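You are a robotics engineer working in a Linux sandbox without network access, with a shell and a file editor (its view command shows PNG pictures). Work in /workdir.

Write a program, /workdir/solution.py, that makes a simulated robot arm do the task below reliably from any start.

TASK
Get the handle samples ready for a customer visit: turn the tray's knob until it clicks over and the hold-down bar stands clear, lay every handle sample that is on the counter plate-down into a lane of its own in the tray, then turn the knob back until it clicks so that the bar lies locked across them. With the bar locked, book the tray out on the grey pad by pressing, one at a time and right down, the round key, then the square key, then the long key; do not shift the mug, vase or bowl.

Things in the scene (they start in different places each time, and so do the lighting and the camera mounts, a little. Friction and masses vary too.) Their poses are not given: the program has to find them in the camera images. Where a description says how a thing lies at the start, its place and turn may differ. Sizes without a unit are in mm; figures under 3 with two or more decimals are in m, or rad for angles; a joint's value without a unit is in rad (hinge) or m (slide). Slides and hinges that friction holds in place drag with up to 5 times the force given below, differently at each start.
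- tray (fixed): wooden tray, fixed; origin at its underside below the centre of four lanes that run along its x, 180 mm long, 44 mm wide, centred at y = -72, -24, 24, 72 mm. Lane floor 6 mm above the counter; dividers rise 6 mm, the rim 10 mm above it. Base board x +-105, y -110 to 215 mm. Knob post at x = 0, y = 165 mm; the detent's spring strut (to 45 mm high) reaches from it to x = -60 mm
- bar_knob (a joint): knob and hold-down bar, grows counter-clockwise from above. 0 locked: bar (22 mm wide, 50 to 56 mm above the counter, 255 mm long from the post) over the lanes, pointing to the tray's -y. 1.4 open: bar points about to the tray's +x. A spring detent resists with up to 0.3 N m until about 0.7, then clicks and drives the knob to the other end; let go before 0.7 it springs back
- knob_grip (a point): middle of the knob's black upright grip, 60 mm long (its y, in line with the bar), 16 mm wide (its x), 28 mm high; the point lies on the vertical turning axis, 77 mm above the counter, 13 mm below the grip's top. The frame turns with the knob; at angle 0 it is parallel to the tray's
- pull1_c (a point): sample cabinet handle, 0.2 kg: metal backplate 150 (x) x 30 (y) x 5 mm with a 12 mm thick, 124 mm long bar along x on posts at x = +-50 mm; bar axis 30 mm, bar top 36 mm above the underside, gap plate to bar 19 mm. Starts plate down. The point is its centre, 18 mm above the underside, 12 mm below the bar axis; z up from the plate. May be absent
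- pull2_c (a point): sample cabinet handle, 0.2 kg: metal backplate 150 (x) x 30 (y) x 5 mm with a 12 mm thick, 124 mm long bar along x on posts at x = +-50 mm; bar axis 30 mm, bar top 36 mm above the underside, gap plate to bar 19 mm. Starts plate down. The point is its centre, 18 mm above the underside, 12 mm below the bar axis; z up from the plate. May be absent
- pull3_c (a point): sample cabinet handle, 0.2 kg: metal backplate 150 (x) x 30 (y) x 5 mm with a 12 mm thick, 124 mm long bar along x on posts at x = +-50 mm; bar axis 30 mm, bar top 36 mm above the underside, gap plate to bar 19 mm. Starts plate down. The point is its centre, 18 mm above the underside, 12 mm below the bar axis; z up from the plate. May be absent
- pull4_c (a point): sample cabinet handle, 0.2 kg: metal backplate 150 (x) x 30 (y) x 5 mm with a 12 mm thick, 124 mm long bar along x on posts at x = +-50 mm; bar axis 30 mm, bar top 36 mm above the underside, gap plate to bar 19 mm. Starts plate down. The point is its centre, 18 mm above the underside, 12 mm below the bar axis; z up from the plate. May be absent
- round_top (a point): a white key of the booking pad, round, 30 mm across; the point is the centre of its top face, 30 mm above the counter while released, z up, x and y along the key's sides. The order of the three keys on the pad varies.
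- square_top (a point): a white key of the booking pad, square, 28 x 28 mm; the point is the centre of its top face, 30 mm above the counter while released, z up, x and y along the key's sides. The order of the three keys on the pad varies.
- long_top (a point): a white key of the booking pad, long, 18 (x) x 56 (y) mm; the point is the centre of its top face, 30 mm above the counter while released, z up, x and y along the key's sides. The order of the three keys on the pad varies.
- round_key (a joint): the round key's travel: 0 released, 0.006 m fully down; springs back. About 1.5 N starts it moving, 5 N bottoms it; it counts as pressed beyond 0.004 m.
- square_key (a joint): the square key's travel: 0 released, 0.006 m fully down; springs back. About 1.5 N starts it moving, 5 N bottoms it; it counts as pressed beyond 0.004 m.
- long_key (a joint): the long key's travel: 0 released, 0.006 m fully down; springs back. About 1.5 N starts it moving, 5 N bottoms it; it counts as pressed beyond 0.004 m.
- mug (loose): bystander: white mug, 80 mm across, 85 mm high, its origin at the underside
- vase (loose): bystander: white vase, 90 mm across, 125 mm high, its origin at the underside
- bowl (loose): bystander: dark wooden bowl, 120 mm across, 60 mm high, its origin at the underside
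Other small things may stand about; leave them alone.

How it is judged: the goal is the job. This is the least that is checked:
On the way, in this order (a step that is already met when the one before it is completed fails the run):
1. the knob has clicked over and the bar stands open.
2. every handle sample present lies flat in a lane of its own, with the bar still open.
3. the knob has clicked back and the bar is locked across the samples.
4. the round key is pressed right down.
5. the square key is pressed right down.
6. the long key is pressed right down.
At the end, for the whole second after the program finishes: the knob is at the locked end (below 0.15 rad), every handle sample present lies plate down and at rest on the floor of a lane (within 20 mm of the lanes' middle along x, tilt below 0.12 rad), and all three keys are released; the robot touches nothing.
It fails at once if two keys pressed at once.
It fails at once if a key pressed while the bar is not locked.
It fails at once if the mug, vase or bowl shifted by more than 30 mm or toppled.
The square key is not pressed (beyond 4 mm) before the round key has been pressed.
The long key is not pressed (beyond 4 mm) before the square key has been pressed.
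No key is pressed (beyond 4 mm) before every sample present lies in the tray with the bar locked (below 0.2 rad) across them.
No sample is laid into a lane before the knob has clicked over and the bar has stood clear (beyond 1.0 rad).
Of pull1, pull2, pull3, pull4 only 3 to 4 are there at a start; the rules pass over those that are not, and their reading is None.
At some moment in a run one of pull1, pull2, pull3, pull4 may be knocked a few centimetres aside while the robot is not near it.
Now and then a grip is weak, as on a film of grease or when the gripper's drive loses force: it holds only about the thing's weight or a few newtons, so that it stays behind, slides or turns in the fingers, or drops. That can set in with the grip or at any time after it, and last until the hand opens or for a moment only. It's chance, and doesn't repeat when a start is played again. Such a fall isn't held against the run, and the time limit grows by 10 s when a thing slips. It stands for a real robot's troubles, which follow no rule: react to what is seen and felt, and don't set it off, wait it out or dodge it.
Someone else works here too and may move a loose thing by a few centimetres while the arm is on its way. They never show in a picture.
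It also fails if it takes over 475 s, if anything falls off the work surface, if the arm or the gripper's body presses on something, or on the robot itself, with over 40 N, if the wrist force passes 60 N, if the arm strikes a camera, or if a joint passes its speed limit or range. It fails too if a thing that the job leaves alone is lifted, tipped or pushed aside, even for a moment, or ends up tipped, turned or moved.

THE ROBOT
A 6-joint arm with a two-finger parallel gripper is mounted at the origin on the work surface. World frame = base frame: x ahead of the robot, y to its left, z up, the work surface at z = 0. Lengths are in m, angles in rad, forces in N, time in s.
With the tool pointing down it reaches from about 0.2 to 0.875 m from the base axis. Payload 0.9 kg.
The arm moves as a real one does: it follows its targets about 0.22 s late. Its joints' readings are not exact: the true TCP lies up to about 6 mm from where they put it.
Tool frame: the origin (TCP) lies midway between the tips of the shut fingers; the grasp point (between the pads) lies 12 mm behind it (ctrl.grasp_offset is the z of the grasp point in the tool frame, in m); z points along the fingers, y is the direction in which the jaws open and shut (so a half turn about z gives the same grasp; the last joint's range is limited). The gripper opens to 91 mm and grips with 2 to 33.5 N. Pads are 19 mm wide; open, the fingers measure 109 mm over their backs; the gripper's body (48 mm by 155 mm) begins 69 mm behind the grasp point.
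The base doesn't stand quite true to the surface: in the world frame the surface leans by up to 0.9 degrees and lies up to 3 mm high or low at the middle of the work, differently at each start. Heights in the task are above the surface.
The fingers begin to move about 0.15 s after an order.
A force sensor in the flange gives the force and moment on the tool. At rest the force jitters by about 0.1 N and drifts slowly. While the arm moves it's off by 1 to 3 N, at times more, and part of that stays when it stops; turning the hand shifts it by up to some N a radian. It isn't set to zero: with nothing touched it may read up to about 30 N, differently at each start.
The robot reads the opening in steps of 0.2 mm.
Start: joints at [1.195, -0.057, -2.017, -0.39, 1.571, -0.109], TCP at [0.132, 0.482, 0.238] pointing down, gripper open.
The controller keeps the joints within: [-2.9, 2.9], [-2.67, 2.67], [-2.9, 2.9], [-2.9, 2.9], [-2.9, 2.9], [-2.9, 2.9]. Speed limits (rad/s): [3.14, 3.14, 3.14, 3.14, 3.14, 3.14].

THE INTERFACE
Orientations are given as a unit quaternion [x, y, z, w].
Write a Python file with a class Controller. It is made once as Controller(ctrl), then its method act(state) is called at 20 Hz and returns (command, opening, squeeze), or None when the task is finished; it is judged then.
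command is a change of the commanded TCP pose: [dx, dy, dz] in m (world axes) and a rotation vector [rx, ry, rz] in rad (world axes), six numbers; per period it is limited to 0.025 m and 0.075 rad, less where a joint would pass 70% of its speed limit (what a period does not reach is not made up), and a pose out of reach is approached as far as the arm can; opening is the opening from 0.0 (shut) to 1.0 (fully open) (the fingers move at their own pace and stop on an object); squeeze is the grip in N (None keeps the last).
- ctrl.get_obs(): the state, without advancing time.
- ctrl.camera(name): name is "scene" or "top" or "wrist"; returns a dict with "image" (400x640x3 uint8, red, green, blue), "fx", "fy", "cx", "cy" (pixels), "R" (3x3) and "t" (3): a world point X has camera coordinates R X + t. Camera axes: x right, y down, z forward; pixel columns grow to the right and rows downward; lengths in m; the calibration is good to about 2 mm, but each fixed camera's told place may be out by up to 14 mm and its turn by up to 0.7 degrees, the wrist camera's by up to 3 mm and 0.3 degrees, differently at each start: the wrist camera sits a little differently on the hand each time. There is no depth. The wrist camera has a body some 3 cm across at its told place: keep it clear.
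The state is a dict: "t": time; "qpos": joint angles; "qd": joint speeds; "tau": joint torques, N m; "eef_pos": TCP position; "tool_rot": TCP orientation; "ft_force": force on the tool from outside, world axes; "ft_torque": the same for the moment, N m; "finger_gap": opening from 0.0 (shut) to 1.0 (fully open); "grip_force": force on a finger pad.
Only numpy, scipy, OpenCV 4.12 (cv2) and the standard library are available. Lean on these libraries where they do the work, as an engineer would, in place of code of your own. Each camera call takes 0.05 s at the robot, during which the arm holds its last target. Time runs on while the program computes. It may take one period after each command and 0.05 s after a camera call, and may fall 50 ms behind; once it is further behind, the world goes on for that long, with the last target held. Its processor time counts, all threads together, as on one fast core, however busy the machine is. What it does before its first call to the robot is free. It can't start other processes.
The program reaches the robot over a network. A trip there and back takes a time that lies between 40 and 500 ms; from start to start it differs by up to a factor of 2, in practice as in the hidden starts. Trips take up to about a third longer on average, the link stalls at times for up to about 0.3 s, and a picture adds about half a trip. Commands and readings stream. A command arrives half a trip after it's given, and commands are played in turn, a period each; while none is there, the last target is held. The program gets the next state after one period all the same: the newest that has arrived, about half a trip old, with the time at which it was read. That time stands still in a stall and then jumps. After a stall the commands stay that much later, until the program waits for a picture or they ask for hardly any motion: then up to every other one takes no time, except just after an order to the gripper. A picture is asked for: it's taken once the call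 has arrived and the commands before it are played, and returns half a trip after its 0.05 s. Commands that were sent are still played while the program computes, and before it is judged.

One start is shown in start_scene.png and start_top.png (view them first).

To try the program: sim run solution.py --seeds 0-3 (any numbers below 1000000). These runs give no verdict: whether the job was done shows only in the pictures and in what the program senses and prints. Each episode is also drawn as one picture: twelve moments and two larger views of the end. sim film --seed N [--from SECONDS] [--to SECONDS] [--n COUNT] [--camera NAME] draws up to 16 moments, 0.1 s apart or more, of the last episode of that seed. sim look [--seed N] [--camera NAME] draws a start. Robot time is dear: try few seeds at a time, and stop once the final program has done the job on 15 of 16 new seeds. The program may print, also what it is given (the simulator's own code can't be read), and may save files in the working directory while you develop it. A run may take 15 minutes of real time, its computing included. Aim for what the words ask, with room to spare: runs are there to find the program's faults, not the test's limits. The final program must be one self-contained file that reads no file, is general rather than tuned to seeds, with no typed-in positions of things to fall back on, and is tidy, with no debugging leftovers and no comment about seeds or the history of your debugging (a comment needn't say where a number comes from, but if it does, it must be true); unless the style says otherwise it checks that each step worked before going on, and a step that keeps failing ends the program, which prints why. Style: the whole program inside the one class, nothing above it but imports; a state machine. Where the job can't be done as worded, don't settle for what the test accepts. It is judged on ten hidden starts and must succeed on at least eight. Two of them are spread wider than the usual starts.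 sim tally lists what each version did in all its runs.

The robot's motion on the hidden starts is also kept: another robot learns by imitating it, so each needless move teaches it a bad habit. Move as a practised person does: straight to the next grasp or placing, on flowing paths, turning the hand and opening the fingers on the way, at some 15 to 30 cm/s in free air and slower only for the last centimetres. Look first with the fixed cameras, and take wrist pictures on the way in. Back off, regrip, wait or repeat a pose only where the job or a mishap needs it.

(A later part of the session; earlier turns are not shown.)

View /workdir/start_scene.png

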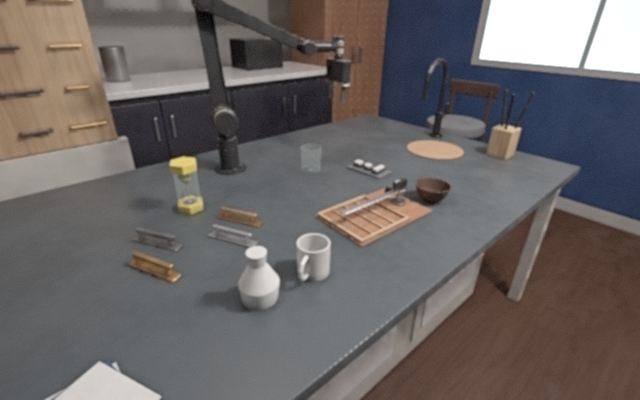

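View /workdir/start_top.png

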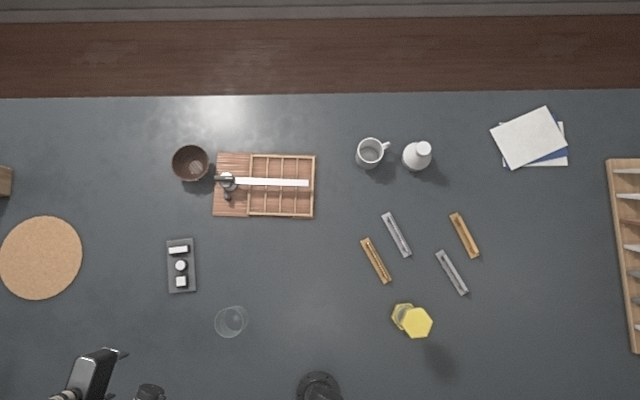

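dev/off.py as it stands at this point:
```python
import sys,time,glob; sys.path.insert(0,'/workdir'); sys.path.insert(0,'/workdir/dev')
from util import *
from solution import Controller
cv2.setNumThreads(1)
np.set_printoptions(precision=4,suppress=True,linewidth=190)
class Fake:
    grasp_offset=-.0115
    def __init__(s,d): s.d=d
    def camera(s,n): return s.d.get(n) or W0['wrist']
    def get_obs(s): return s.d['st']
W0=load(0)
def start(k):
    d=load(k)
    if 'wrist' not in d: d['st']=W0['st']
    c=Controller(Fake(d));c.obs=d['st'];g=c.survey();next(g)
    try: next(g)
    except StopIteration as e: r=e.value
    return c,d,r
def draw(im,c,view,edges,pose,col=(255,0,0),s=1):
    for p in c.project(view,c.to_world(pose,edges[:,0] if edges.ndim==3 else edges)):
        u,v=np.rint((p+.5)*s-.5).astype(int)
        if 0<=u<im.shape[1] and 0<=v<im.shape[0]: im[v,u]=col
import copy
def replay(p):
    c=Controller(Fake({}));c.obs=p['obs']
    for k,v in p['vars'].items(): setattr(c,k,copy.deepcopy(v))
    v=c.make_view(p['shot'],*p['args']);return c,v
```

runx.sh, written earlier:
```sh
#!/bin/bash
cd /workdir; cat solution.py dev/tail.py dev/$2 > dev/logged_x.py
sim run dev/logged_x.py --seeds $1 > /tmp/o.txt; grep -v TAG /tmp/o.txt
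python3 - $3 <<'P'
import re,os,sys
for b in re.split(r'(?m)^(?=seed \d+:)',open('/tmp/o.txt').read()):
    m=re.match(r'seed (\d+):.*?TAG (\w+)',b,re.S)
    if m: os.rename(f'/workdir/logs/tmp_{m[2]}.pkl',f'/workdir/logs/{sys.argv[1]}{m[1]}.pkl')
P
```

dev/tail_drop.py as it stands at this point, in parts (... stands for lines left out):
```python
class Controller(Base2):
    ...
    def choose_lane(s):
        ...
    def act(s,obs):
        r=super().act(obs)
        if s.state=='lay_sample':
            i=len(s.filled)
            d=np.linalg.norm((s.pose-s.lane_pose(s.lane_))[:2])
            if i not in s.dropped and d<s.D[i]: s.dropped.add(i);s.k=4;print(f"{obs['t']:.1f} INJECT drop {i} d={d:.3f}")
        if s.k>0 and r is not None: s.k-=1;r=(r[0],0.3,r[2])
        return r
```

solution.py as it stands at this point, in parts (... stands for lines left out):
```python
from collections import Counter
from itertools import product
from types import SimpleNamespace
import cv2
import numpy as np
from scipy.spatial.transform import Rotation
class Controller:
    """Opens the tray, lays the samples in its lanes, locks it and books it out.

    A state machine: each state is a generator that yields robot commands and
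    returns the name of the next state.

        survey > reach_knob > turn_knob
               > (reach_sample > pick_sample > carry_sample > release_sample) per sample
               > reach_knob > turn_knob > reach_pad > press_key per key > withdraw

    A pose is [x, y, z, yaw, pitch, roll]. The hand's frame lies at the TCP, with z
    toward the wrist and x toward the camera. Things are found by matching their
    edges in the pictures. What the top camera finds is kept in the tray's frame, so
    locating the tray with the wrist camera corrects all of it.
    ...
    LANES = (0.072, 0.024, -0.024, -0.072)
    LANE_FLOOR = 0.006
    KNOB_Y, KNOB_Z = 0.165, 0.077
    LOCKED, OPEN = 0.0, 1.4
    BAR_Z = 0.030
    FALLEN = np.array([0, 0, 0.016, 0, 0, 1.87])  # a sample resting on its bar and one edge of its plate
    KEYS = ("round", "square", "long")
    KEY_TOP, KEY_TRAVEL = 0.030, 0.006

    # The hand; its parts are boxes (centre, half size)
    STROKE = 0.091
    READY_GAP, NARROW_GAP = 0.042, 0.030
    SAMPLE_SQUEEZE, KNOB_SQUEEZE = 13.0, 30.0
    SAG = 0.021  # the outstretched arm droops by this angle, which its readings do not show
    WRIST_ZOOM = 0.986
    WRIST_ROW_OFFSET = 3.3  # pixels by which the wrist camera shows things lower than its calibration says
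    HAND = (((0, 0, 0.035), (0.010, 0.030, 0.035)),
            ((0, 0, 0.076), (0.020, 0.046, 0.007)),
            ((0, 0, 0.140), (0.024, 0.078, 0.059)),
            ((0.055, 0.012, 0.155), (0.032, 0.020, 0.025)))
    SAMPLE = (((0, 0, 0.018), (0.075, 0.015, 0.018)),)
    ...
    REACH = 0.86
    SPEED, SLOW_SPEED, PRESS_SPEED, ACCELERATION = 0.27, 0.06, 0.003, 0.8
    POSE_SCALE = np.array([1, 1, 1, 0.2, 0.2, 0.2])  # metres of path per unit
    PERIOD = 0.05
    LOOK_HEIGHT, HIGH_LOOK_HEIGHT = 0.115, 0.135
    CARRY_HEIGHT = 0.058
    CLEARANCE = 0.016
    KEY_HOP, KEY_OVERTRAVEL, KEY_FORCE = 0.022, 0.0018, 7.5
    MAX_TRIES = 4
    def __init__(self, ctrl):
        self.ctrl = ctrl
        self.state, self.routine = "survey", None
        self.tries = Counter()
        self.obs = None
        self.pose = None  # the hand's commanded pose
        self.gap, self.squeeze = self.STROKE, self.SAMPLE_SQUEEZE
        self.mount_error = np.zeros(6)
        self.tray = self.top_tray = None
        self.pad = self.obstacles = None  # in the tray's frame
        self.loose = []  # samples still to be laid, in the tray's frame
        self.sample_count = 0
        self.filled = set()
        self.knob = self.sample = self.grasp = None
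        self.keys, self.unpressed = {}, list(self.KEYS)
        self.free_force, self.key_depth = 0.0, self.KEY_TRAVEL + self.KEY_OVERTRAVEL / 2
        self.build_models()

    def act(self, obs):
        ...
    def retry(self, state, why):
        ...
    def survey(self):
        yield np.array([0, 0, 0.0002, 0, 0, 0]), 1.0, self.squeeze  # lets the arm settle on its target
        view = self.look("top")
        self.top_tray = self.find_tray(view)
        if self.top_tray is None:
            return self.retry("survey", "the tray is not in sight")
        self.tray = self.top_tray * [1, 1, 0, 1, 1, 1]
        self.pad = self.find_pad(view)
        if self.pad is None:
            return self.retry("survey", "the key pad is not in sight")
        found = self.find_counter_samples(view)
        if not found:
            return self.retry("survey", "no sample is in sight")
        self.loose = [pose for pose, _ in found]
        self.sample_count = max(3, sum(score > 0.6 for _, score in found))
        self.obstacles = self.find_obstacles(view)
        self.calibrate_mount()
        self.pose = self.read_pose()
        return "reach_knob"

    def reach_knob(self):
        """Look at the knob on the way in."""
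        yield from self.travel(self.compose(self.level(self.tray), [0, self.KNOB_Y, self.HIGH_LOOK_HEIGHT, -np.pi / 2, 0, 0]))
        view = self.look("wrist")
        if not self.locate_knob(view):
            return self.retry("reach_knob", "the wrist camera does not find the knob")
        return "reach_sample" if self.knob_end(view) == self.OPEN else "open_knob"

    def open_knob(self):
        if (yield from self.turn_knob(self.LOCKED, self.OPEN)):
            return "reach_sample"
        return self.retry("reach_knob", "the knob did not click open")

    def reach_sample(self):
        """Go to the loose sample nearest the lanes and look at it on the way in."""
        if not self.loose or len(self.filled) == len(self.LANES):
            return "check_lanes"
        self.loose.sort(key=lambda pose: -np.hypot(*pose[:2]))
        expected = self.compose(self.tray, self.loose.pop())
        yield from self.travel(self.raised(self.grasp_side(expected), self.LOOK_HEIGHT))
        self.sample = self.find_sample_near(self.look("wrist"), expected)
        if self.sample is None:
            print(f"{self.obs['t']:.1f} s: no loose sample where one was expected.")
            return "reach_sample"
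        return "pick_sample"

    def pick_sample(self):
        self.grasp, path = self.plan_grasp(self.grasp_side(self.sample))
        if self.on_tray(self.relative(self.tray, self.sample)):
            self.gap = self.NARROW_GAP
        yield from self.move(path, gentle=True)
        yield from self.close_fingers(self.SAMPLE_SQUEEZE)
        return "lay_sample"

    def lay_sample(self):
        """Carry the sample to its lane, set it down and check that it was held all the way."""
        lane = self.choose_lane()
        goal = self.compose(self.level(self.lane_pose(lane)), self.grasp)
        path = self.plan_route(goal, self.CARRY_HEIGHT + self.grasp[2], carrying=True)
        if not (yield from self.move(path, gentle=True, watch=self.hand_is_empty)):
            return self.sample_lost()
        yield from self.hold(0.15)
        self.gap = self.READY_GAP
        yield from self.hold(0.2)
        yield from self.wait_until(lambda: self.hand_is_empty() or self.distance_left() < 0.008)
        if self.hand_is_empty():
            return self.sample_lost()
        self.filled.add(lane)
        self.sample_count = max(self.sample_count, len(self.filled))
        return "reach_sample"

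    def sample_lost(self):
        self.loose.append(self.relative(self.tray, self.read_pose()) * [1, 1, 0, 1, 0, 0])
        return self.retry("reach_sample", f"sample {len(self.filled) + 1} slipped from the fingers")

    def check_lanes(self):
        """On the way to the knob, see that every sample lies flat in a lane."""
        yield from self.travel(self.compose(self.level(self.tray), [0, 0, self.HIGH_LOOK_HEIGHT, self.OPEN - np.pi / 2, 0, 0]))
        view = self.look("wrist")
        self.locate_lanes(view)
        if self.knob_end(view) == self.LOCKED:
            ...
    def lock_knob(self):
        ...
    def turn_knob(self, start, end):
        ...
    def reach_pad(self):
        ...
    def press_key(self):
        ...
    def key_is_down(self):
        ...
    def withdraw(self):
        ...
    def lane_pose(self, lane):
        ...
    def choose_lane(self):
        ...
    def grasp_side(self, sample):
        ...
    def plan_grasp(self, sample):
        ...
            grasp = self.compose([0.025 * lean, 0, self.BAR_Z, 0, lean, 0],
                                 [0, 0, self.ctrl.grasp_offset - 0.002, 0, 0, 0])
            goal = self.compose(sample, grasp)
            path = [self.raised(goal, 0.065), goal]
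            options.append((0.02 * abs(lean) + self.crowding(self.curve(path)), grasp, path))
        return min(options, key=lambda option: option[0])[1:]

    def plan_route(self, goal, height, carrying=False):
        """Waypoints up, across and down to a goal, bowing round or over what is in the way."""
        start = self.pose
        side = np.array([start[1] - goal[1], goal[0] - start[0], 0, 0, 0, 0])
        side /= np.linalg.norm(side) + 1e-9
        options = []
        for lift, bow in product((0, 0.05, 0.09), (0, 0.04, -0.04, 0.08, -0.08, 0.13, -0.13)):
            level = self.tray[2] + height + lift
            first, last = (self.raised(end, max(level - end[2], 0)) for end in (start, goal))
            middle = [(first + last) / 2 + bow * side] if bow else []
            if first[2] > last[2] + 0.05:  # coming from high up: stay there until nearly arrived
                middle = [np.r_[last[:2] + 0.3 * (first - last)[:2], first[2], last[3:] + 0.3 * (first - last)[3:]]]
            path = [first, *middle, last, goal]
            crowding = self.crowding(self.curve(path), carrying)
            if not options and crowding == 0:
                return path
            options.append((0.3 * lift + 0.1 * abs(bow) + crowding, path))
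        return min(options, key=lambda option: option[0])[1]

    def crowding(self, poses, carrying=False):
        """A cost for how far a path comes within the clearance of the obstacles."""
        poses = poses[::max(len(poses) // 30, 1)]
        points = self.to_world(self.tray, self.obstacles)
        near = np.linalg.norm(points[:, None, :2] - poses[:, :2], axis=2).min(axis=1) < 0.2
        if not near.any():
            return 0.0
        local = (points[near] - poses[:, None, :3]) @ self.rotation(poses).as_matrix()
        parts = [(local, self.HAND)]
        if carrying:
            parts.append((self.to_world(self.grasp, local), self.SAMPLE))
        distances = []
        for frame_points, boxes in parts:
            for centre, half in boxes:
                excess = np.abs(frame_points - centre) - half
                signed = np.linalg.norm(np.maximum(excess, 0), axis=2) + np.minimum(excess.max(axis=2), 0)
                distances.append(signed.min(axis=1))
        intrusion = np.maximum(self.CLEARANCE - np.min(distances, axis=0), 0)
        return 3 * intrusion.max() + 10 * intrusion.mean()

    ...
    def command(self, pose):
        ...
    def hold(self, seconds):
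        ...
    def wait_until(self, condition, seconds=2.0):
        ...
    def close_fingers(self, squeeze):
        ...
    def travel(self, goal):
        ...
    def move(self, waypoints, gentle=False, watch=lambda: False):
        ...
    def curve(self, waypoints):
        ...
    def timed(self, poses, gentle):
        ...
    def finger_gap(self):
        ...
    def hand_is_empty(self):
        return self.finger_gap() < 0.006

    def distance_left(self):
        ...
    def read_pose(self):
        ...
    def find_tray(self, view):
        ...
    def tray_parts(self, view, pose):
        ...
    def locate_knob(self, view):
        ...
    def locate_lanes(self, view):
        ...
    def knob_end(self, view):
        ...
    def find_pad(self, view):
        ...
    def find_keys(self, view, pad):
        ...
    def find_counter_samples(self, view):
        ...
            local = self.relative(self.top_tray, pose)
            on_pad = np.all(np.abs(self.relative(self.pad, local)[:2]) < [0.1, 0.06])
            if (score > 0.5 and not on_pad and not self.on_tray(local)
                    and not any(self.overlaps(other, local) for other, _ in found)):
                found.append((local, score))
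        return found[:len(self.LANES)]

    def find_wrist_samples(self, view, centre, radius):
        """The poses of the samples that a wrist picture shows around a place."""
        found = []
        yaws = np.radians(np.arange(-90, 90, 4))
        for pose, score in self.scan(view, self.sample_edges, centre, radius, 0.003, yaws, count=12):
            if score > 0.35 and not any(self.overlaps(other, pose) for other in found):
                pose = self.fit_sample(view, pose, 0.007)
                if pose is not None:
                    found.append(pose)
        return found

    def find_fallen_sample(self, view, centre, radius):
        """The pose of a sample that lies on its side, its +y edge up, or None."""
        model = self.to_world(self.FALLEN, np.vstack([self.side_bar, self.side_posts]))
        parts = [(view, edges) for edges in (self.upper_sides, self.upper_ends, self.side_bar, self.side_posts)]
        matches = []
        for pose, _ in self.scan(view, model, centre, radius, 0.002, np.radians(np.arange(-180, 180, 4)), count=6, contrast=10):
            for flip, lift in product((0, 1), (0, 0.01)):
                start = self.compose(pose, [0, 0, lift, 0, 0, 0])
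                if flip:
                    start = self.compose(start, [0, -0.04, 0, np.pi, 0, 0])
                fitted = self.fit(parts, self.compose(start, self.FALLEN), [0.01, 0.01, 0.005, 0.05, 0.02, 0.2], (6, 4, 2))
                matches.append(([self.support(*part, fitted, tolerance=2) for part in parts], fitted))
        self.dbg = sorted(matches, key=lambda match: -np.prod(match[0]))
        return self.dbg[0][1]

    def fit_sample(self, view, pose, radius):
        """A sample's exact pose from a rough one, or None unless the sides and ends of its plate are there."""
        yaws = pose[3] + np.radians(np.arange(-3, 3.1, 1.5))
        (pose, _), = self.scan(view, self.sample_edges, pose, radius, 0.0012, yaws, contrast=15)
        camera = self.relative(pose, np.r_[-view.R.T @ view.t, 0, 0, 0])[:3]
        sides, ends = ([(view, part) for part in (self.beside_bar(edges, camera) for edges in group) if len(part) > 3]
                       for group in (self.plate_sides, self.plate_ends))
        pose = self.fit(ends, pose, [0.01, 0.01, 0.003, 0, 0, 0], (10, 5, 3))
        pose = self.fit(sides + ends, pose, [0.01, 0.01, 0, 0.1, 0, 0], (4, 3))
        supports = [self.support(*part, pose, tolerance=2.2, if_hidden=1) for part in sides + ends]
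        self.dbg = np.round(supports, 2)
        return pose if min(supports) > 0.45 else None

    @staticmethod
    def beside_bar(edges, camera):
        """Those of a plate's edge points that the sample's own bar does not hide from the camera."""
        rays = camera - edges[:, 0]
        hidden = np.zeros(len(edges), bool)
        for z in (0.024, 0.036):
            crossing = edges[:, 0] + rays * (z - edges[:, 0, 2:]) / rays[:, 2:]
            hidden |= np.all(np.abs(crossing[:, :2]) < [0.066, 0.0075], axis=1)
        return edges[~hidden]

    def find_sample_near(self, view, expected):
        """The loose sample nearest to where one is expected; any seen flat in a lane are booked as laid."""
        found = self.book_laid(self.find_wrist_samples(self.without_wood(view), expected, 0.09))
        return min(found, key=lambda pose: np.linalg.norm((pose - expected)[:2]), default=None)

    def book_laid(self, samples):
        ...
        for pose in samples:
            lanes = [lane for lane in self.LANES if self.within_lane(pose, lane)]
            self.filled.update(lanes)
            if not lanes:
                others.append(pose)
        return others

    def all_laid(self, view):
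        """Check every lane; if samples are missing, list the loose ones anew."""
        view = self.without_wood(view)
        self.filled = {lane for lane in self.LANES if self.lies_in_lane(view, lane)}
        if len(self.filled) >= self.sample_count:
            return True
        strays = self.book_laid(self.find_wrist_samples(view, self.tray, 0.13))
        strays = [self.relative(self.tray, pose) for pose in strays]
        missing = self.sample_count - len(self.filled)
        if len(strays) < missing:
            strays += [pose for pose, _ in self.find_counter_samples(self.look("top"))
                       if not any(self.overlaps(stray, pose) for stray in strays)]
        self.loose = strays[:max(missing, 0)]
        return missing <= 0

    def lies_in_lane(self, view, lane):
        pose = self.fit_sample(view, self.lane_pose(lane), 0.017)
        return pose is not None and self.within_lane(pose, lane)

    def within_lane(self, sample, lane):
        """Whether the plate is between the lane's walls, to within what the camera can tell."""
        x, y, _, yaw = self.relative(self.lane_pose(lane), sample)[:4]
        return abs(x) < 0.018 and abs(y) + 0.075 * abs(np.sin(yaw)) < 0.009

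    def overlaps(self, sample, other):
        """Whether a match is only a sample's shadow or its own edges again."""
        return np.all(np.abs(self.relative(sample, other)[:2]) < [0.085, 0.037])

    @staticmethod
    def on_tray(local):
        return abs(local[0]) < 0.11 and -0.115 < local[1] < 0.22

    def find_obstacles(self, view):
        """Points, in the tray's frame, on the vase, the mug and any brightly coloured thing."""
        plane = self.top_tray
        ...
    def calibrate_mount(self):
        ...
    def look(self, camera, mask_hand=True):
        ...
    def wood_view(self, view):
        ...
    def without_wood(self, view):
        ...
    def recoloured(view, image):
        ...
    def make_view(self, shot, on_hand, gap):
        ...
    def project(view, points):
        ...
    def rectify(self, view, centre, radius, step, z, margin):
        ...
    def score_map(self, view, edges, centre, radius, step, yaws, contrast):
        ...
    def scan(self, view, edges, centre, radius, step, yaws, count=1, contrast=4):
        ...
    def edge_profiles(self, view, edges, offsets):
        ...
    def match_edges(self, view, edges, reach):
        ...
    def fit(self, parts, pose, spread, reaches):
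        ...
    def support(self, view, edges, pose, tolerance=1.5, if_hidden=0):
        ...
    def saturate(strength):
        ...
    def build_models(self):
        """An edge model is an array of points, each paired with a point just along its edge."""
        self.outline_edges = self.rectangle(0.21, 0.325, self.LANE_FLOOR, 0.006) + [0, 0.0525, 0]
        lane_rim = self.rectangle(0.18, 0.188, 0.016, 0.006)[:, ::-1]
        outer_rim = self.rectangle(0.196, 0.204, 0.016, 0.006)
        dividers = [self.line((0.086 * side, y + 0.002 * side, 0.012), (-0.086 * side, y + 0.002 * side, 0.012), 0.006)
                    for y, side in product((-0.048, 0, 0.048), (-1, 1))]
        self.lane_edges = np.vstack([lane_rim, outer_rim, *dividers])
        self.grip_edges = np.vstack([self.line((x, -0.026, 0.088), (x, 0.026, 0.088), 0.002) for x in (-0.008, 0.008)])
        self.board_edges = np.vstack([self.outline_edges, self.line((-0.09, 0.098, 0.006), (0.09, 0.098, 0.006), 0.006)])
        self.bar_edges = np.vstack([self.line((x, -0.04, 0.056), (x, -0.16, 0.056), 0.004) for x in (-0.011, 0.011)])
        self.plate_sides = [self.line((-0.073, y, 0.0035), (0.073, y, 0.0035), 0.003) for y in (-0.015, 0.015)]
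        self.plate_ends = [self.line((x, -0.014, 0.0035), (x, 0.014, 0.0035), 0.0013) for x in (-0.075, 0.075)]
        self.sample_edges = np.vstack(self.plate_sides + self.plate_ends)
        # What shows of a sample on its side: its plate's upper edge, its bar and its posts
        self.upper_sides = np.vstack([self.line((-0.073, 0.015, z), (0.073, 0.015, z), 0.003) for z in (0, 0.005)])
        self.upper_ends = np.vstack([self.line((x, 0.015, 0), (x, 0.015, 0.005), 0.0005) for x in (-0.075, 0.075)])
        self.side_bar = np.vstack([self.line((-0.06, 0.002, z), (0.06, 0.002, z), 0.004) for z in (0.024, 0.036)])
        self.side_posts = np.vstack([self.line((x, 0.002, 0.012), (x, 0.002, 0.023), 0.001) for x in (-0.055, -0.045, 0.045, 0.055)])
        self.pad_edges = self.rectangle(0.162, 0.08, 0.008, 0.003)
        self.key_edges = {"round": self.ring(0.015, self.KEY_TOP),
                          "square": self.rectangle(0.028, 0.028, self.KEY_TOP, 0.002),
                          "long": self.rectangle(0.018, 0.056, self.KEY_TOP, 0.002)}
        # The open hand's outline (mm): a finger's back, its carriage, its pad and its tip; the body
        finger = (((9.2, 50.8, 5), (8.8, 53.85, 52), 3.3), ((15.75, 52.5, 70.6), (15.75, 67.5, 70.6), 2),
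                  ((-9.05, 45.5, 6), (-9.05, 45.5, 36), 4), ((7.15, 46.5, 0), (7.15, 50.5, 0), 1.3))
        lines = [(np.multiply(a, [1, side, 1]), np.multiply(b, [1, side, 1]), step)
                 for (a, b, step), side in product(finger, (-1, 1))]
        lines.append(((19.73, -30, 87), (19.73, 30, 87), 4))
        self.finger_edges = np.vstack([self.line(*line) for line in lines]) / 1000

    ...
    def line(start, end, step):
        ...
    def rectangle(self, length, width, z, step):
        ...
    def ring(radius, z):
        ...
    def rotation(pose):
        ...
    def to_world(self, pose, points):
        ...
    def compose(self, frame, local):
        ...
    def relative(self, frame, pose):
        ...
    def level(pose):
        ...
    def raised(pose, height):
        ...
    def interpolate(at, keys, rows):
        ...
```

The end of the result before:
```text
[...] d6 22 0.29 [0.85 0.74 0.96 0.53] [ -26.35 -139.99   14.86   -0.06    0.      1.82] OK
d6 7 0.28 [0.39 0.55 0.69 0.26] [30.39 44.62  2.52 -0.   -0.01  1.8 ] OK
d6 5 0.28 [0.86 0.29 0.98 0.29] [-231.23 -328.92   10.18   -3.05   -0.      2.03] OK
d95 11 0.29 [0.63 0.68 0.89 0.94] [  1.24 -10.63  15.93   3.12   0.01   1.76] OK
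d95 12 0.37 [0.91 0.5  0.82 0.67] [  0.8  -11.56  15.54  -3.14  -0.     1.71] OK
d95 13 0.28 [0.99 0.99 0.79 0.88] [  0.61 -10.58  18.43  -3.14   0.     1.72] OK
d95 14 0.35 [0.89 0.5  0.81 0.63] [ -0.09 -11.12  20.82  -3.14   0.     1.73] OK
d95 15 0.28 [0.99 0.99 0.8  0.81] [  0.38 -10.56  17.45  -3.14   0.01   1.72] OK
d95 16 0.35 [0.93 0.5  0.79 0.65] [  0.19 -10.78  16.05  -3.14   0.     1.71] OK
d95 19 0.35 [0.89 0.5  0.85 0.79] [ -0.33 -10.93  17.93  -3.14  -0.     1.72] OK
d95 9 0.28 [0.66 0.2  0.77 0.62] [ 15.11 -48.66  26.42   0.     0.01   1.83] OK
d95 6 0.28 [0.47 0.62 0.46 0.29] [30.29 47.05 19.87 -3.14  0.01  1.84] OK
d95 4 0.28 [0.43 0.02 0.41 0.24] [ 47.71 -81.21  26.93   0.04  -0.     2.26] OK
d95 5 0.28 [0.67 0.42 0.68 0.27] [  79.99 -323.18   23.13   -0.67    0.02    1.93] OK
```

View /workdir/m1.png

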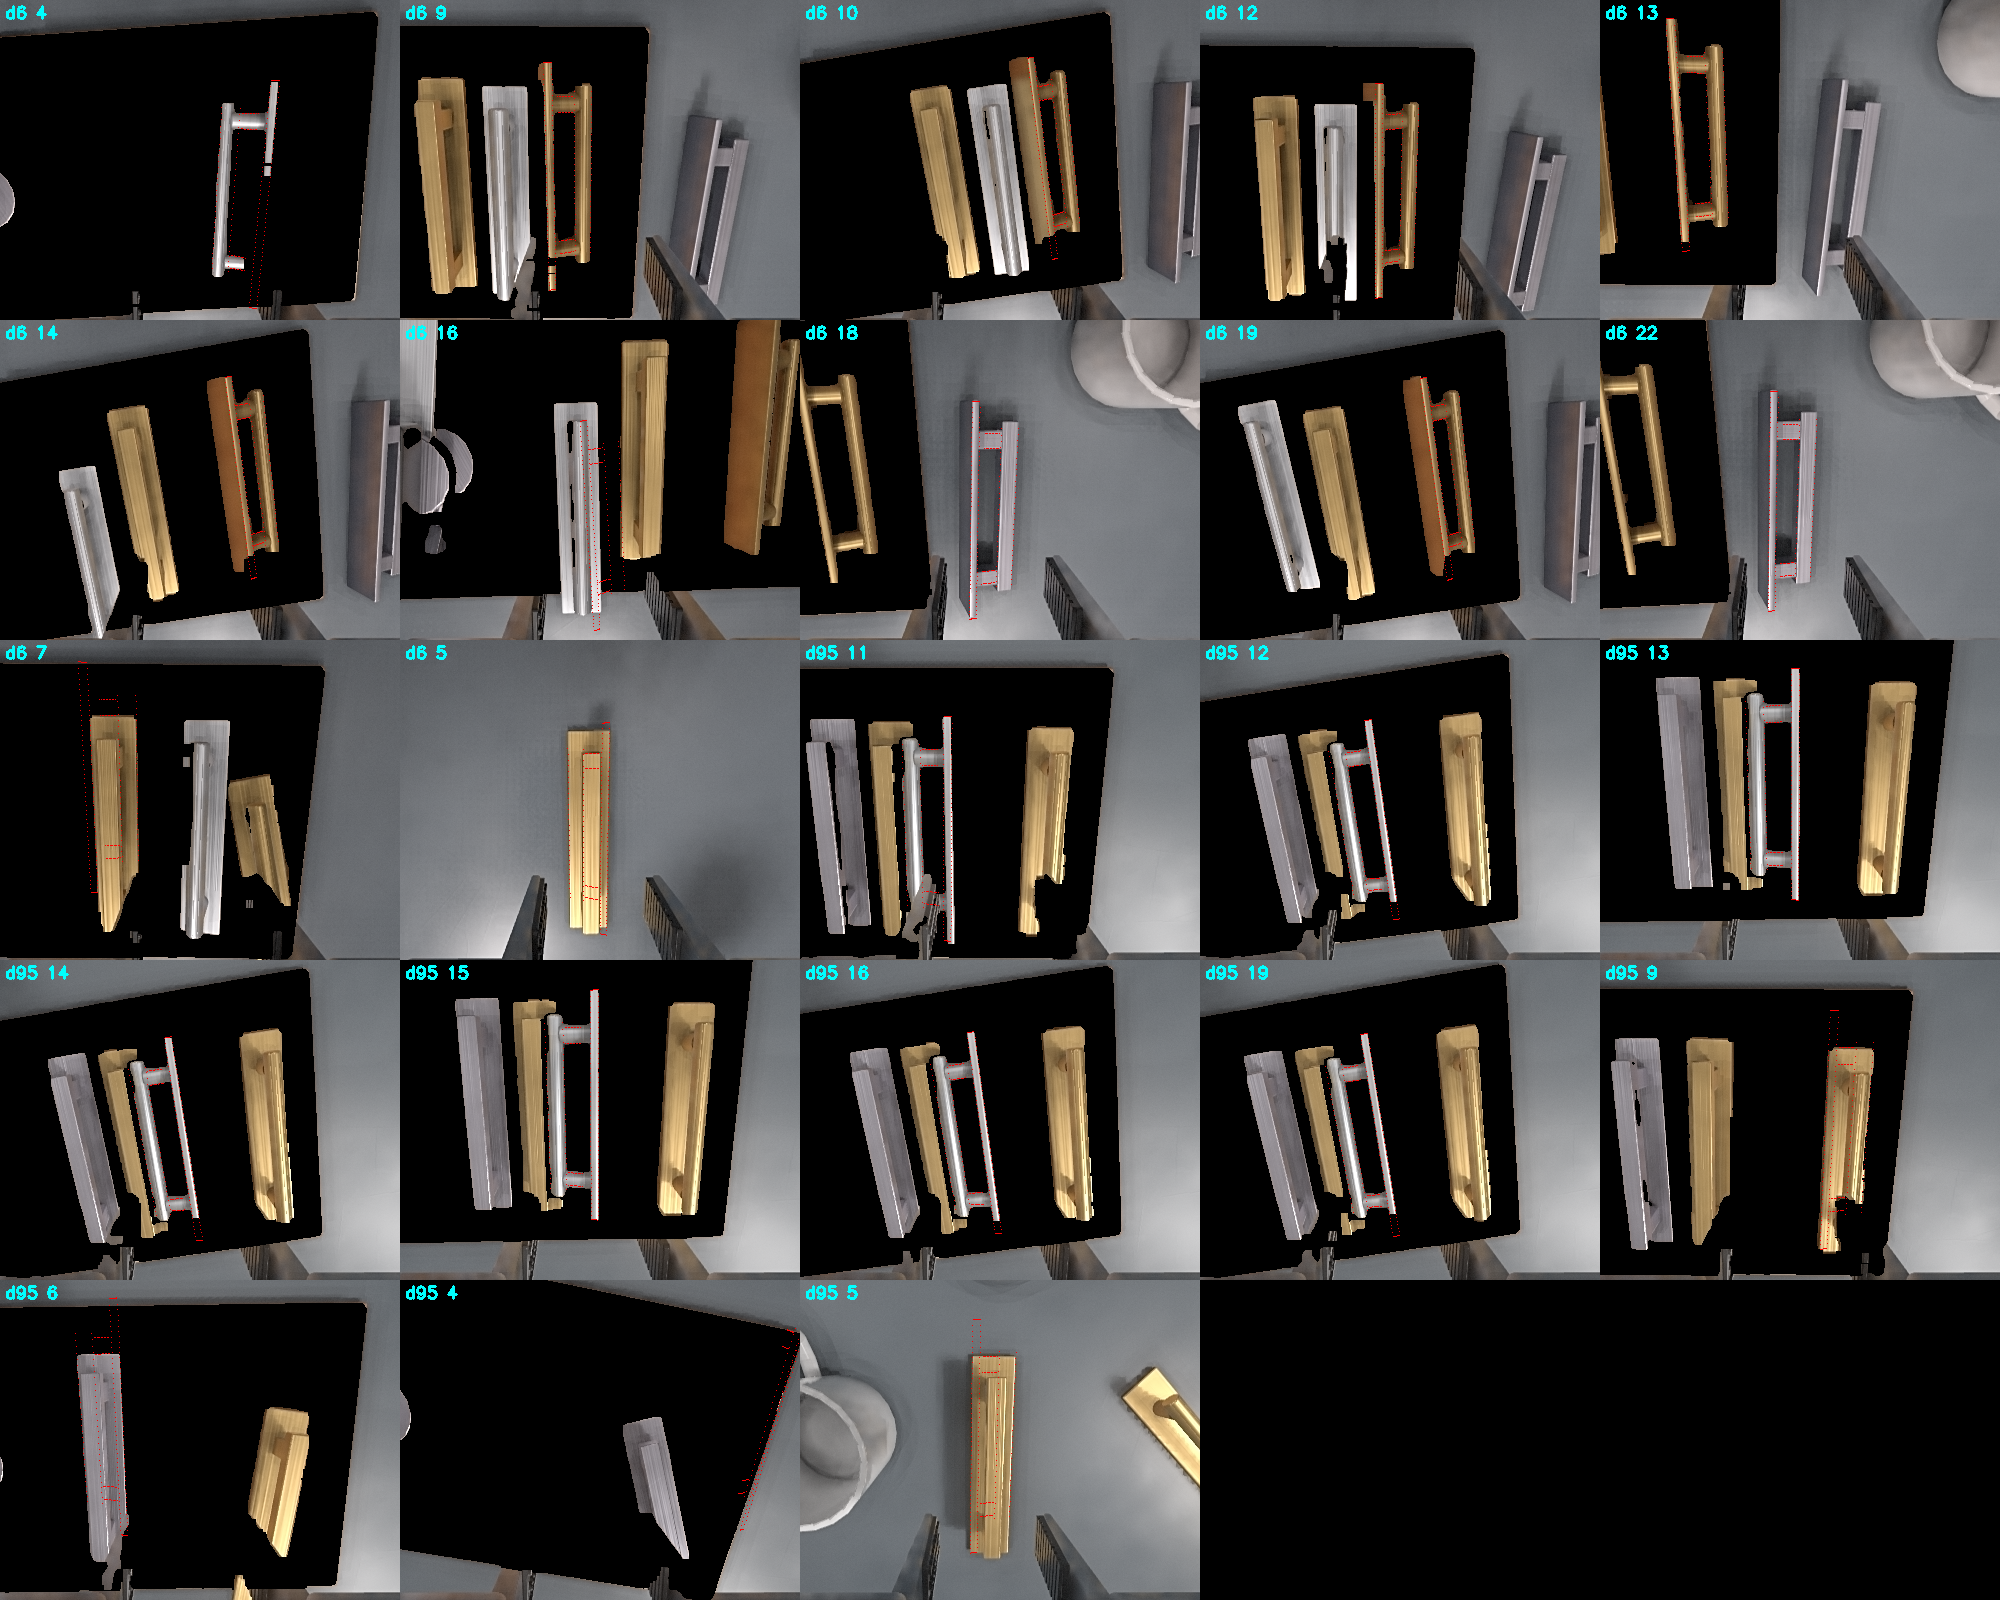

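```bash
cd /workdir && python3 - <<'P'
s=open('solution.py').read()
def rep(a,b):
    global s
    assert s.count(a)==1,(a,s.count(a))
    s=s.replace(a,b)
rep("(-0.055, -0.045, 0.045, 0.055)","(-0.056, -0.044, 0.044, 0.056)")
rep('''            for flip, lift in product((0, 1), (0, 0.01)):
                start = self.compose(pose, [0, 0, lift, 0, 0, 0])
                if flip:
                    start = self.compose(start, [0, -0.04, 0, np.pi, 0, 0])
                fitted = self.fit(parts, self.compose(start, self.FALLEN), [0.01, 0.01, 0.005, 0.05, 0.02, 0.2], (6, 4, 2))
                matches.append(([self.support(*part, fitted, tolerance=2) for part in parts], fitted))
''','''            pose = self.raised(self.compose(pose, self.FALLEN), self.floor_height(pose))
            pose = self.fit(parts, pose, [0.01, 0.01, 0.003, 0.05, 0, 0.15], (6, 4, 2))
            matches.append(([self.support(*part, pose, tolerance=2.2) for part in parts], pose))
''')
rep('''    @staticmethod
    def on_tray(local):''','''    def floor_height(self, pose):
        return self.LANE_FLOOR * self.on_tray(self.relative(self.tray, pose))

    @staticmethod
    def on_tray(local):''')
open('solution.py','w').write(s)
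P
cat > dev/t_f2.py <<'P'
from off import *
np.set_printoptions(precision=2)
pos={'d6':(4,9,10,12,13,14,18,19,22),'d95':(11,12,13,14,15,16,19)}
R=[]
for k in 'd6 d95 0 3 6 11 119 110 118 129'.split():
    L,P=readlog(k)
    for i,p in enumerate(P):
        if not(p['args'][0] and p['state'] in('reach_sample','check_lanes')): continue
        c,v=replay(p);e=c.pose.copy();e[2]=c.tray[2];w=c.without_wood(v)
        h=c.find_fallen_sample(w,e,.13 if P[i]['state']=='check_lanes' else .09)
        R.append((np.prod(c.dbg[0][0]),i in pos.get(k,()),k,i,np.array(c.dbg[0][0]),c.relative(c.tray,c.dbg[0][1])*[1e3,1e3,1e3,1,1,1]))
R.sort(key=lambda r:-r[0]);print(len(R))
for r in R[:28]+[r for r in R[28:] if r[1]]: print(f'{r[0]:.2f}',*r[1:])
P
cd dev; python3 t_f2.py
```

```text
90
0.93 False 6 21 [0.98 0.98 0.98 0.98] [-17.24  42.92  22.59   0.03   0.     1.77]
0.78 True d95 15 [0.99 0.99 0.8  0.99] [  0.57 -10.58  18.13  -3.14   0.     1.72]
0.77 True d95 13 [0.99 0.99 0.79 0.99] [  0.66 -10.59  18.61  -3.14   0.     1.72]
0.65 False 6 19 [0.98 0.98 0.95 0.71] [-17.66  42.54  24.05   0.04   0.     1.78]
0.63 False 6 14 [0.86 0.98 0.78 0.96] [-4.37 11.01 29.21  3.13  0.    1.74]
0.45 True d6 12 [0.78 0.69 0.88 0.94] [  8.41 -39.64  18.25   0.01  -0.01   1.9 ]
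0.39 True d6 13 [0.94 0.49 0.88 0.97] [  7.69 -39.07  18.29   0.01  -0.01   1.91]
0.38 True d95 16 [0.93 0.5  0.84 0.99] [  0.43 -10.92  19.07  -3.14   0.     1.72]
0.38 True d95 19 [0.89 0.5  0.87 0.99] [ -0.06 -11.    18.97  -3.14   0.     1.73]
0.38 True d95 12 [0.91 0.5  0.84 0.99] [  1.14 -11.77  18.42  -3.14  -0.     1.72]
0.36 True d95 14 [0.89 0.5  0.83 0.99] [  0.21 -11.04  19.04  -3.14   0.     1.73]
0.35 True d6 18 [0.85 0.45 0.96 0.97] [ -25.41 -139.74   19.12   -0.06   -0.01    1.84]
0.34 True d6 22 [0.84 0.43 0.95 0.97] [ -25.72 -139.69   18.94   -0.06   -0.01    1.83]
0.31 True d6 9 [0.91 0.41 0.88 0.94] [  9.92 -41.05  19.26   0.01  -0.     1.92]
0.30 True d95 11 [0.59 0.59 0.87 0.99] [  0.92 -10.86  20.58   3.11  -0.     1.81]
0.22 False 0 8 [0.65 0.99 0.8  0.43] [-0.11 48.99 22.07  3.13 -0.    1.9 ]
0.20 False 118 7 [0.79 0.98 0.69 0.38] [-0.65 47.67 19.01  3.13  0.    1.77]
0.18 True d6 10 [0.52 0.98 0.57 0.63] [  8.55 -45.01  16.25   0.07  -0.     2.  ]
0.18 True d6 4 [0.62 0.97 0.5  0.6 ] [ -8.27 -36.96  24.21   3.06   0.     1.93]
0.17 False 6 12 [0.38 0.99 0.84 0.55] [11.1  44.61 21.17  3.11  0.    1.72]
0.16 False 6 22 [0.88 0.27 0.96 0.71] [-16.49  44.43  19.86  -0.01   0.     1.76]
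0.16 False 6 25 [0.41 0.5  0.98 0.81] [ -6.84 -63.33  23.61  -3.14   0.     1.87]
0.16 False 11 7 [0.49 0.96 0.82 0.4 ] [  1.95 -53.34  19.22  -0.01   0.     1.92]
0.15 False 11 12 [0.47 0.96 0.73 0.46] [  2.62 -51.85  22.35  -0.03   0.     1.87]
0.14 False d95 10 [0.74 0.48 0.82 0.49] [-158.01 -480.1    20.05   -0.65    0.01    1.94]
0.13 False 6 7 [0.85 0.56 0.97 0.28] [-200.6  -525.32   13.38   -2.69    0.      1.98]
0.13 False 11 9 [0.45 0.7  0.9  0.45] [  3.14 -58.77  20.66  -0.     0.     1.92]
0.13 False 110 6 [0.8  0.99 0.51 0.31] [ -0.63 -56.1   22.71  -0.01   0.     2.02]
0.07 True d6 19 [0.95 0.1  0.89 0.84] [  8.62 -40.69  18.66   0.02  -0.01   1.92]
0.03 True d6 14 [0.96 0.07 0.88 0.52] [ -2.63 -40.18  21.87   0.02  -0.01   1.93]
```

```bash
cd /workdir && python3 - <<'P'
import re
s=open('solution.py').read()
def rep(a,b):
    global s
    assert s.count(a)==1,(a,s.count(a))
    s=s.replace(a,b)
def between(a,b,new):
    global s
    i=s.index(a);j=s.index(b,i);s=s[:i]+new+s[j:]
between('    def reach_sample(self):','    def pick_sample(self):','''    def reach_sample(self):
        """Go to the loose sample nearest the lanes and look at it on the way in."""
        if not self.loose or len(self.filled) == len(self.LANES):
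            return "check_lanes"
        self.loose.sort(key=lambda pose: -np.hypot(*pose[:2]))
        expected = self.compose(self.tray, self.loose.pop() * [1, 1, 0, 1, 0, 0])
        yield from self.travel(self.compose(self.grasp_side(expected), [-0.02, 0, self.LOOK_HEIGHT, 0, 0, 0]))
        found = self.find_loose_samples(self.without_wood(self.look("wrist")), expected, 0.09)
        if not found:
            print(f"{self.obs['t']:.1f} s: no loose sample where one was expected.")
            return "reach_sample"
        self.sample = found[0]
        return "right_sample" if self.sample[5] > 1 else "pick_sample"

''')
between('    def pick_sample(self):','    def lay_sample(self):','''    def pick_sample(self):
        self.grasp, path = self.plan_grasp(self.grasp_side(self.sample))
        if self.floor_height(self.sample):
            self.gap = self.NARROW_GAP
        yield from self.move(path, gentle=True)
        yield from self.close_fingers(self.SAMPLE_SQUEEZE)
        return "lay_sample"

''')
rep('''    def sample_lost(self):''','''    def right_sample(self):
        """Take a sample that lies on its side by the upper edge of its plate, set it down
        on the counter leaning toward upright, and draw the edge over with loosened fingers."""
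        edge = self.grasp_side(self.compose(self.sample, [0, 0.015, 0.0025, 0, 0, 0]))
        grip = self.raised(edge, -self.EDGE_DEPTH)
        self.grasp, self.gap = self.relative(self.sample, grip), self.EDGE_GAP
        yield from self.move([self.raised(grip, 0.06), grip], gentle=True)
        yield from self.close_fingers(self.SAMPLE_SQUEEZE)
        leaning, drawn = self.plan_righting(side=np.sign(np.cos(grip[3] - self.sample[3])))
        path = self.plan_route(leaning, self.CARRY_HEIGHT + 0.02, carrying=True)
        if not (yield from self.move(path, gentle=True, watch=self.hand_is_empty)):
            return self.sample_lost()
        yield from self.hold(0.15)
        self.gap = 0.011
        yield from self.move([drawn, self.raised(drawn, 0.05)])
        self.loose.append(self.relative(self.tray, leaning))
        return self.retry("reach_sample", f"sample {len(self.filled) + 1} lay on its side")

    def sample_lost(self):''')
rep("self.loose.append(self.relative(self.tray, self.read_pose()) * [1, 1, 0, 1, 0, 0])","self.loose.append(self.relative(self.tray, self.read_pose()))")
rep('''    def plan_route(self, goal''','''    def plan_righting(self, side):
        """The leaning hand's poses before and after tipping a sample upright, at the roomiest
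        of the places where samples lay. side is 1 if the bar is toward the hand's -y, else -1."""
        bars = [self.to_world(pose, self.sample_edges[::4, 0] + [0, 0, self.BAR_Z]) for pose in self.loose]
        clutter = np.vstack([self.obstacles, self.lane_edges[::4, 0] + [0, 0, self.BAR_Z], *bars])
        options = []
        for place, turn in product(self.places, (-np.pi, 0, np.pi)):
            place = self.compose(self.tray, place + [0, 0, 0, turn, 0, 0])
            poses = np.array([self.compose(place, [0, side * y, 0.014, 0, 0, -0.75 * side]) for y in (0, 0.055)])
            if abs(place[3] - np.arctan2(place[1], place[0])) < 2.2:
                way = np.linalg.norm((place - self.pose) * self.POSE_SCALE)
                options.append((0.01 * way + self.crowding(poses, True, clutter), poses))
        return min(options, key=lambda option: option[0])[1]

    def plan_route(self, goal''')
rep("def crowding(self, poses, carrying=False):","def crowding(self, poses, carrying=False, obstacles=None):")
rep("points = self.to_world(self.tray, self.obstacles)","points = self.to_world(self.tray, self.obstacles if obstacles is None else obstacles)")
rep("self.finger_gap() < 0.006","self.finger_gap() < 0.003")
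rep("        self.loose = [pose for pose, _ in found]\n","        self.places = [pose for pose, _ in found]\n        self.loose = list(self.places)\n")
rep("        self.loose = []  # samples still to be laid, in the tray's frame\n","        self.places, self.loose = [], []  # where samples lay at first, and those still to be laid; in the tray's frame\n")
rep("READY_GAP, NARROW_GAP = 0.042, 0.030","READY_GAP, NARROW_GAP, EDGE_GAP = 0.042, 0.030, 0.022\n    EDGE_DEPTH = 0.012  # how far the fingers reach over the edge of a fallen sample's plate")
between('    def find_wrist_samples(self','    def fit_sample(self','''    def find_loose_samples(self, view, centre, radius):
        """The samples that a wrist picture shows around a place, fallen ones and nearer ones first.
        Any that lie flat in a lane are booked as laid instead."""
        seen, loose = [], []
        yaws = np.radians(np.arange(-90, 90, 4))
        for pose, score in self.scan(view, self.sample_edges, centre, radius, 0.003, yaws, count=12):
            if score < 0.35 or any(self.overlaps(other, pose) for other in seen):
                continue
            pose = self.fit_sample(view, self.raised(pose, self.floor_height(pose)), 0.007)
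            if pose is not None:
                seen.append(pose)
                lanes = [lane for lane in self.LANES if self.within_lane(pose, lane)]
                self.filled.update(lanes)
                if not lanes:
                    loose.append(pose)
        loose.sort(key=lambda pose: np.linalg.norm((pose - centre)[:2]))
        after_mishap = self.tries or not loose
        return (self.find_fallen_samples(view, centre, radius) if after_mishap else []) + loose

    def find_fallen_samples(self, view, centre, radius):
        """The best match, if any, of a sample that lies on its side; its +y edge is up."""
        model = self.to_world(self.FALLEN, np.vstack([self.side_bar, self.side_posts]))
        parts = [(view, edges) for edges in (self.upper_edge, self.side_bar, self.side_posts)]
        yaws = np.radians(np.arange(-180, 180, 4))
        matches = []
        for pose, _ in self.scan(view, model, centre, radius, 0.002, yaws, count=6, contrast=10):
            lowest = self.raised(self.compose(pose, self.FALLEN), self.floor_height(pose))
            pose = self.fit(parts, lowest, [0.01, 0.01, 0.002, 0.05, 0, 0.15], (6, 4, 2))
            support = min(self.support(*part, pose, tolerance=2.2) for part in parts)
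            matches.append((support, self.raised(pose, max(lowest[2] - pose[2], 0))))
        support, pose = max(matches, key=lambda match: match[0])
        self.dbg = support, pose
        return [pose] if support > 0.55 else []

''')
between('    def find_sample_near(self','    def all_laid(self','')
rep('''        strays = self.book_laid(self.find_wrist_samples(view, self.tray, 0.13))
        strays = [self.relative(self.tray, pose) for pose in strays]
''','''        strays = [self.relative(self.tray, pose) for pose in self.find_loose_samples(view, self.tray, 0.13)]
''')
between('        self.upper_sides =','        self.side_bar =','''        self.upper_edge = np.vstack([self.line((-0.073, 0.015, z), (0.073, 0.015, z), 0.003) for z in (0, 0.005)]
                                    + [self.line((x, 0.015, 0), (x, 0.015, 0.005), 0.001) for x in (-0.075, 0.075)])
''')
open('solution.py','w').write(s)
P
cat > dev/t_f2.py <<'P'
from off import *
np.set_printoptions(precision=2)
pos={'d6':(4,9,10,12,13,14,18,19,22),'d95':(11,12,13,14,15,16,19)}
R=[]
for k in 'd6 d95 0 3 6 11 119 110 118 129'.split():
    L,P=readlog(k)
    for i,p in enumerate(P):
        if not(p['args'][0] and p['state'] in('reach_sample','check_lanes')): continue
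        c,v=replay(p);e=c.pose.copy();e[2]=c.tray[2];w=c.without_wood(v)
        h=c.find_fallen_samples(w,e,.13 if P[i]['state']=='check_lanes' else .09)
        R.append((c.dbg[0],i in pos.get(k,()),k,i,c.relative(c.tray,c.dbg[1])*[1e3,1e3,1e3,1,1,1]))
R.sort(key=lambda r:-r[0]);print(len(R))
for r in R[:28]+[r for r in R[28:] if r[1]]: print(f'{r[0]:.2f}',*r[1:])
P
cd dev; python3 t_f2.py
```

```text
90
0.98 False 6 21 [-17.25  42.93  22.38   0.03  -0.     1.77]
0.88 True d6 13 [  7.76 -39.2   21.86   0.01  -0.01   1.92]
0.86 True d6 9 [ 10.06 -41.03  21.83   0.01  -0.     1.93]
0.86 True d6 19 [  8.89 -40.41  21.94   0.02  -0.01   1.92]
0.84 True d95 16 [  0.84 -11.    21.9   -3.14   0.     1.73]
0.83 True d95 14 [  0.87 -11.14  21.89  -3.14   0.     1.74]
0.83 False d6 23 [  9.13 -40.47  22.01   0.02  -0.01   1.92]
0.82 True d95 19 [  0.57 -11.11  21.9   -3.14   0.     1.73]
0.82 True d6 12 [  8.87 -39.36  21.87   0.01  -0.01   1.91]
0.82 True d95 12 [  1.9  -11.9   21.89  -3.14  -0.     1.73]
0.81 True d6 22 [ -25.64 -139.7    18.92   -0.06   -0.01    1.83]
0.81 True d6 18 [ -25.36 -139.77   19.04   -0.06   -0.01    1.83]
0.80 True d95 15 [  0.88 -10.62  21.91  -3.14   0.     1.73]
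0.79 True d95 13 [  0.84 -10.64  21.89  -3.14   0.     1.73]
0.78 False 6 14 [-4.52 11.04 28.62  3.13  0.    1.73]
0.78 True d6 14 [  9.16 -40.11  21.87   0.02  -0.01   1.93]
0.76 False 6 19 [-17.67  42.6   23.16   0.04   0.     1.77]
0.72 False 6 22 [-16.47  44.45  22.    -0.01   0.     1.76]
0.62 False 0 8 [19.96  0.65 22.   -3.13  0.    1.89]
0.59 True d95 11 [  0.87 -10.9   21.9    3.11  -0.     1.82]
0.58 False 6 8 [ 18.37 -52.13  22.     0.     0.     1.81]
0.57 False 11 5 [ 189.41 -392.85   17.8    -0.94    0.      1.86]
0.56 False d95 10 [-187.25 -494.73   11.33    2.49   -0.01    1.86]
0.54 False 11 9 [19.92 -6.1  22.03  0.02  0.    2.03]
0.54 True d6 10 [  8.8  -43.94  21.81   0.07  -0.     2.01]
0.52 False 6 3 [  -5.81 -332.9    17.24   -0.52    0.      1.88]
0.52 False 118 7 [ 2.08 46.66 22.56  3.14  0.    1.79]
0.51 False d6 3 [ -22.15 -368.06   15.35    2.62   -0.      1.89]
0.49 True d6 4 [ -8.57 -37.12  23.2    3.06   0.     1.92]
```

```bash
cd /workdir && python3 - <<'P'
s=open('solution.py').read()
def rep(a,b):
    global s
    assert s.count(a)==1,(a,s.count(a))
    s=s.replace(a,b)
def between(a,b,new):
    global s
    i=s.index(a);j=s.index(b,i);s=s[:i]+new+s[j:]
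rep('''            lowest = self.raised(self.compose(pose, self.FALLEN), self.floor_height(pose))
            pose = self.fit(parts, lowest, [0.01, 0.01, 0.002, 0.05, 0, 0.15], (6, 4, 2))
            support = min(self.support(*part, pose, tolerance=2.2) for part in parts)
            matches.append((support, self.raised(pose, max(lowest[2] - pose[2], 0))))
''','''            pose = self.raised(self.compose(pose, self.FALLEN), self.floor_height(pose))
            pose = self.fit(parts, pose, [0.01, 0.01, 0, 0.05, 0, 0.15], (6, 4, 2))
            matches.append((min(self.support(*part, pose, tolerance=2.2) for part in parts), pose))
''')
rep("support > 0.55 else []","support > 0.68 else []")
rep('''was expected.")
            return "reach_sample"
''','''was expected.")
            return "check_lanes" if self.floor_height(expected) else "reach_sample"
''')
between('    def all_laid(self','    def lies_in_lane(self','''    def all_laid(self, view):
        """Check every lane; list as loose the samples that have gone astray."""
        view = self.without_wood(view)
        self.filled = {lane for lane in self.LANES if self.lies_in_lane(view, lane)}
        if self.unaccounted() > 0:
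            self.add_strays(self.relative(self.tray, pose) for pose in self.find_loose_samples(view, self.tray, 0.13))
        if self.unaccounted() > 0:
            self.add_strays(pose for pose, _ in self.find_counter_samples(self.look("top")))
        return not self.loose and self.unaccounted() <= 0

    def unaccounted(self):
        return self.sample_count - len(self.filled) - len(self.loose)

    def add_strays(self, poses):
        for pose in poses:
            if self.unaccounted() > 0 and not any(self.overlaps(other, pose) for other in self.loose):
                self.loose.append(pose)

''')
rep('''        if not self.loose or len(self.filled) == len(self.LANES):
            return "check_lanes"
''','''        if not self.loose or len(self.filled) == len(self.LANES):
            self.loose = []
            return "check_lanes"
''')
rep('''        return np.all(np.abs(self.relative(sample, other)[:2]) < [0.085, 0.037])''','''        return np.all(np.abs(self.relative(self.level(sample), other)[:2]) < [0.085, 0.037])''')
open('solution.py','w').write(s)
P
cat > dev/tail_drop.py <<'P'

Base2=Controller
class Controller(Base2):
    k=0;n=0;dropped=set();lane_=0
    D={0:0.12,2:0.07}
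    def choose_lane(s):
        s.lane_=super().choose_lane();return s.lane_
    def act(s,obs):
        r=super().act(obs)
        if s.state=='lay_sample':
            i=len(s.filled)
            d=np.linalg.norm((s.pose-s.lane_pose(s.lane_))[:2])
            if i not in s.dropped and d<s.D.get(i,-1): s.dropped.add(i);s.k=2;print(f"{obs['t']:.1f} INJECT drop {i} d={d:.3f}")
        if s.k>0 and r is not None: s.k-=1;r=(r[0],0.2,r[2])
        return r
P
cd dev; python3 t_f2.py | head -26; cd ..; dev/runx.sh 6,3 tail_drop.py d
```

```text
90
0.98 False 6 21 [-17.28  42.95  22.     0.04   0.     1.77]
0.87 False d6 23 [  9.18 -40.08  22.01   0.02  -0.01   1.93]
0.84 True d6 9 [ 10.12 -41.03  21.83   0.01  -0.     1.93]
0.83 True d95 16 [  1.2  -11.08  21.9   -3.14   0.     1.74]
0.82 True d6 22 [ -25.68 -139.98   15.3    -0.06   -0.01    1.81]
0.82 True d95 15 [  1.6  -10.63  21.91  -3.14   0.     1.74]
0.81 True d95 19 [  0.94 -11.18  21.91  -3.14   0.     1.74]
0.81 True d95 12 [  2.35 -11.99  21.88  -3.14  -0.     1.74]
0.81 True d95 14 [  1.21 -11.23  21.89  -3.14   0.     1.74]
0.81 False 6 19 [-17.81  42.65  22.     0.04   0.     1.76]
0.80 True d95 13 [  1.33 -10.66  21.9   -3.14   0.     1.74]
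0.77 True d6 14 [  9.2  -39.99  21.87   0.02  -0.01   1.93]
0.77 True d6 19 [  8.85 -40.04  21.94   0.02  -0.01   1.93]
0.75 True d6 13 [  8.79 -39.62  21.87   0.01  -0.01   1.94]
0.75 True d6 18 [ -25.56 -140.07   15.25   -0.06   -0.01    1.82]
0.73 True d6 12 [  8.9  -39.59  21.87   0.01  -0.01   1.93]
0.67 False 6 22 [-16.3   44.55  22.    -0.01   0.     1.77]
0.63 False 0 8 [19.96  0.55 22.   -3.13  0.    1.89]
0.62 False 6 14 [-4.78 11.01 22.    3.13  0.    1.71]
0.60 False 6 8 [ 18.36 -51.99  22.     0.     0.     1.81]
0.60 True d95 11 [  0.86 -10.98  21.89   3.11  -0.     1.82]
0.56 False d95 10 [-187.18 -494.77   11.33    2.49   -0.01    1.86]
0.54 False 11 9 [19.92 -6.1  22.    0.02  0.    2.03]
0.53 True d6 10 [  8.71 -43.8   21.81   0.07  -0.     2.02]
0.52 False 6 15 [ 1.19 15.53 22.    3.12  0.    1.83]
seed 6: ran (54.88 s, 5.49 s of it while the program computed)
  peaks (forces smoothed over 0.04 s; joint_speed as a share of its limit): {'wrist_N': 5.25, 'joint_speed': 0.47}; upsets: ['pull1 knocked at 19.1 s']
  printed:
    15.2 INJECT drop 0 d=0.115
    16.2 s: sample 1 slipped from the fingers; trying again.
    18.1 s: no loose sample where one was expected.
    19.7 s: not every sample lies in a lane; trying again.
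    33.5 s: sample 3 slipped from the fingers; trying again.
    39.1 INJECT drop 2 d=0.067
    40.2 s: sample 3 slipped from the fingers; trying again.
    41.8 s: no loose sample where one was expected.
    44.7 s: not every sample lies in a lane; trying again.
    46.5 s: no loose sample where one was expected.
    48.3 s: not every sample lies in a lane; trying again.
    50.1 s: no loose sample where one was expected.
    Giving up: not every sample lies in a lane, 4 times.
seed 3: ran (62.21 s, 2.42 s of it while the program computed)
  peaks (forces smoothed over 0.04 s; joint_speed as a share of its limit): {'wrist_N': 36.09, 'joint_speed': 0.46}; upsets: ['pull1 was moved 25 mm at 11.0 s', 'pull4 knocked at 35.2 s']
  printed:
    14.9 INJECT drop 0 d=0.119
    15.9 s: sample 1 slipped from the fingers; trying again.
    20.6 s: sample 1 slipped from the fingers; trying again.
    39.1 INJECT drop 2 d=0.069
    40.3 s: sample 3 slipped from the fingers; trying again.
    The samples are locked in the tray and the tray is booked out.
seed 3 drawn, picture: /workdir/pics/film_163_3.png
seed 6 drawn, picture: /workdir/pics/film_163_6.png
2 run
```

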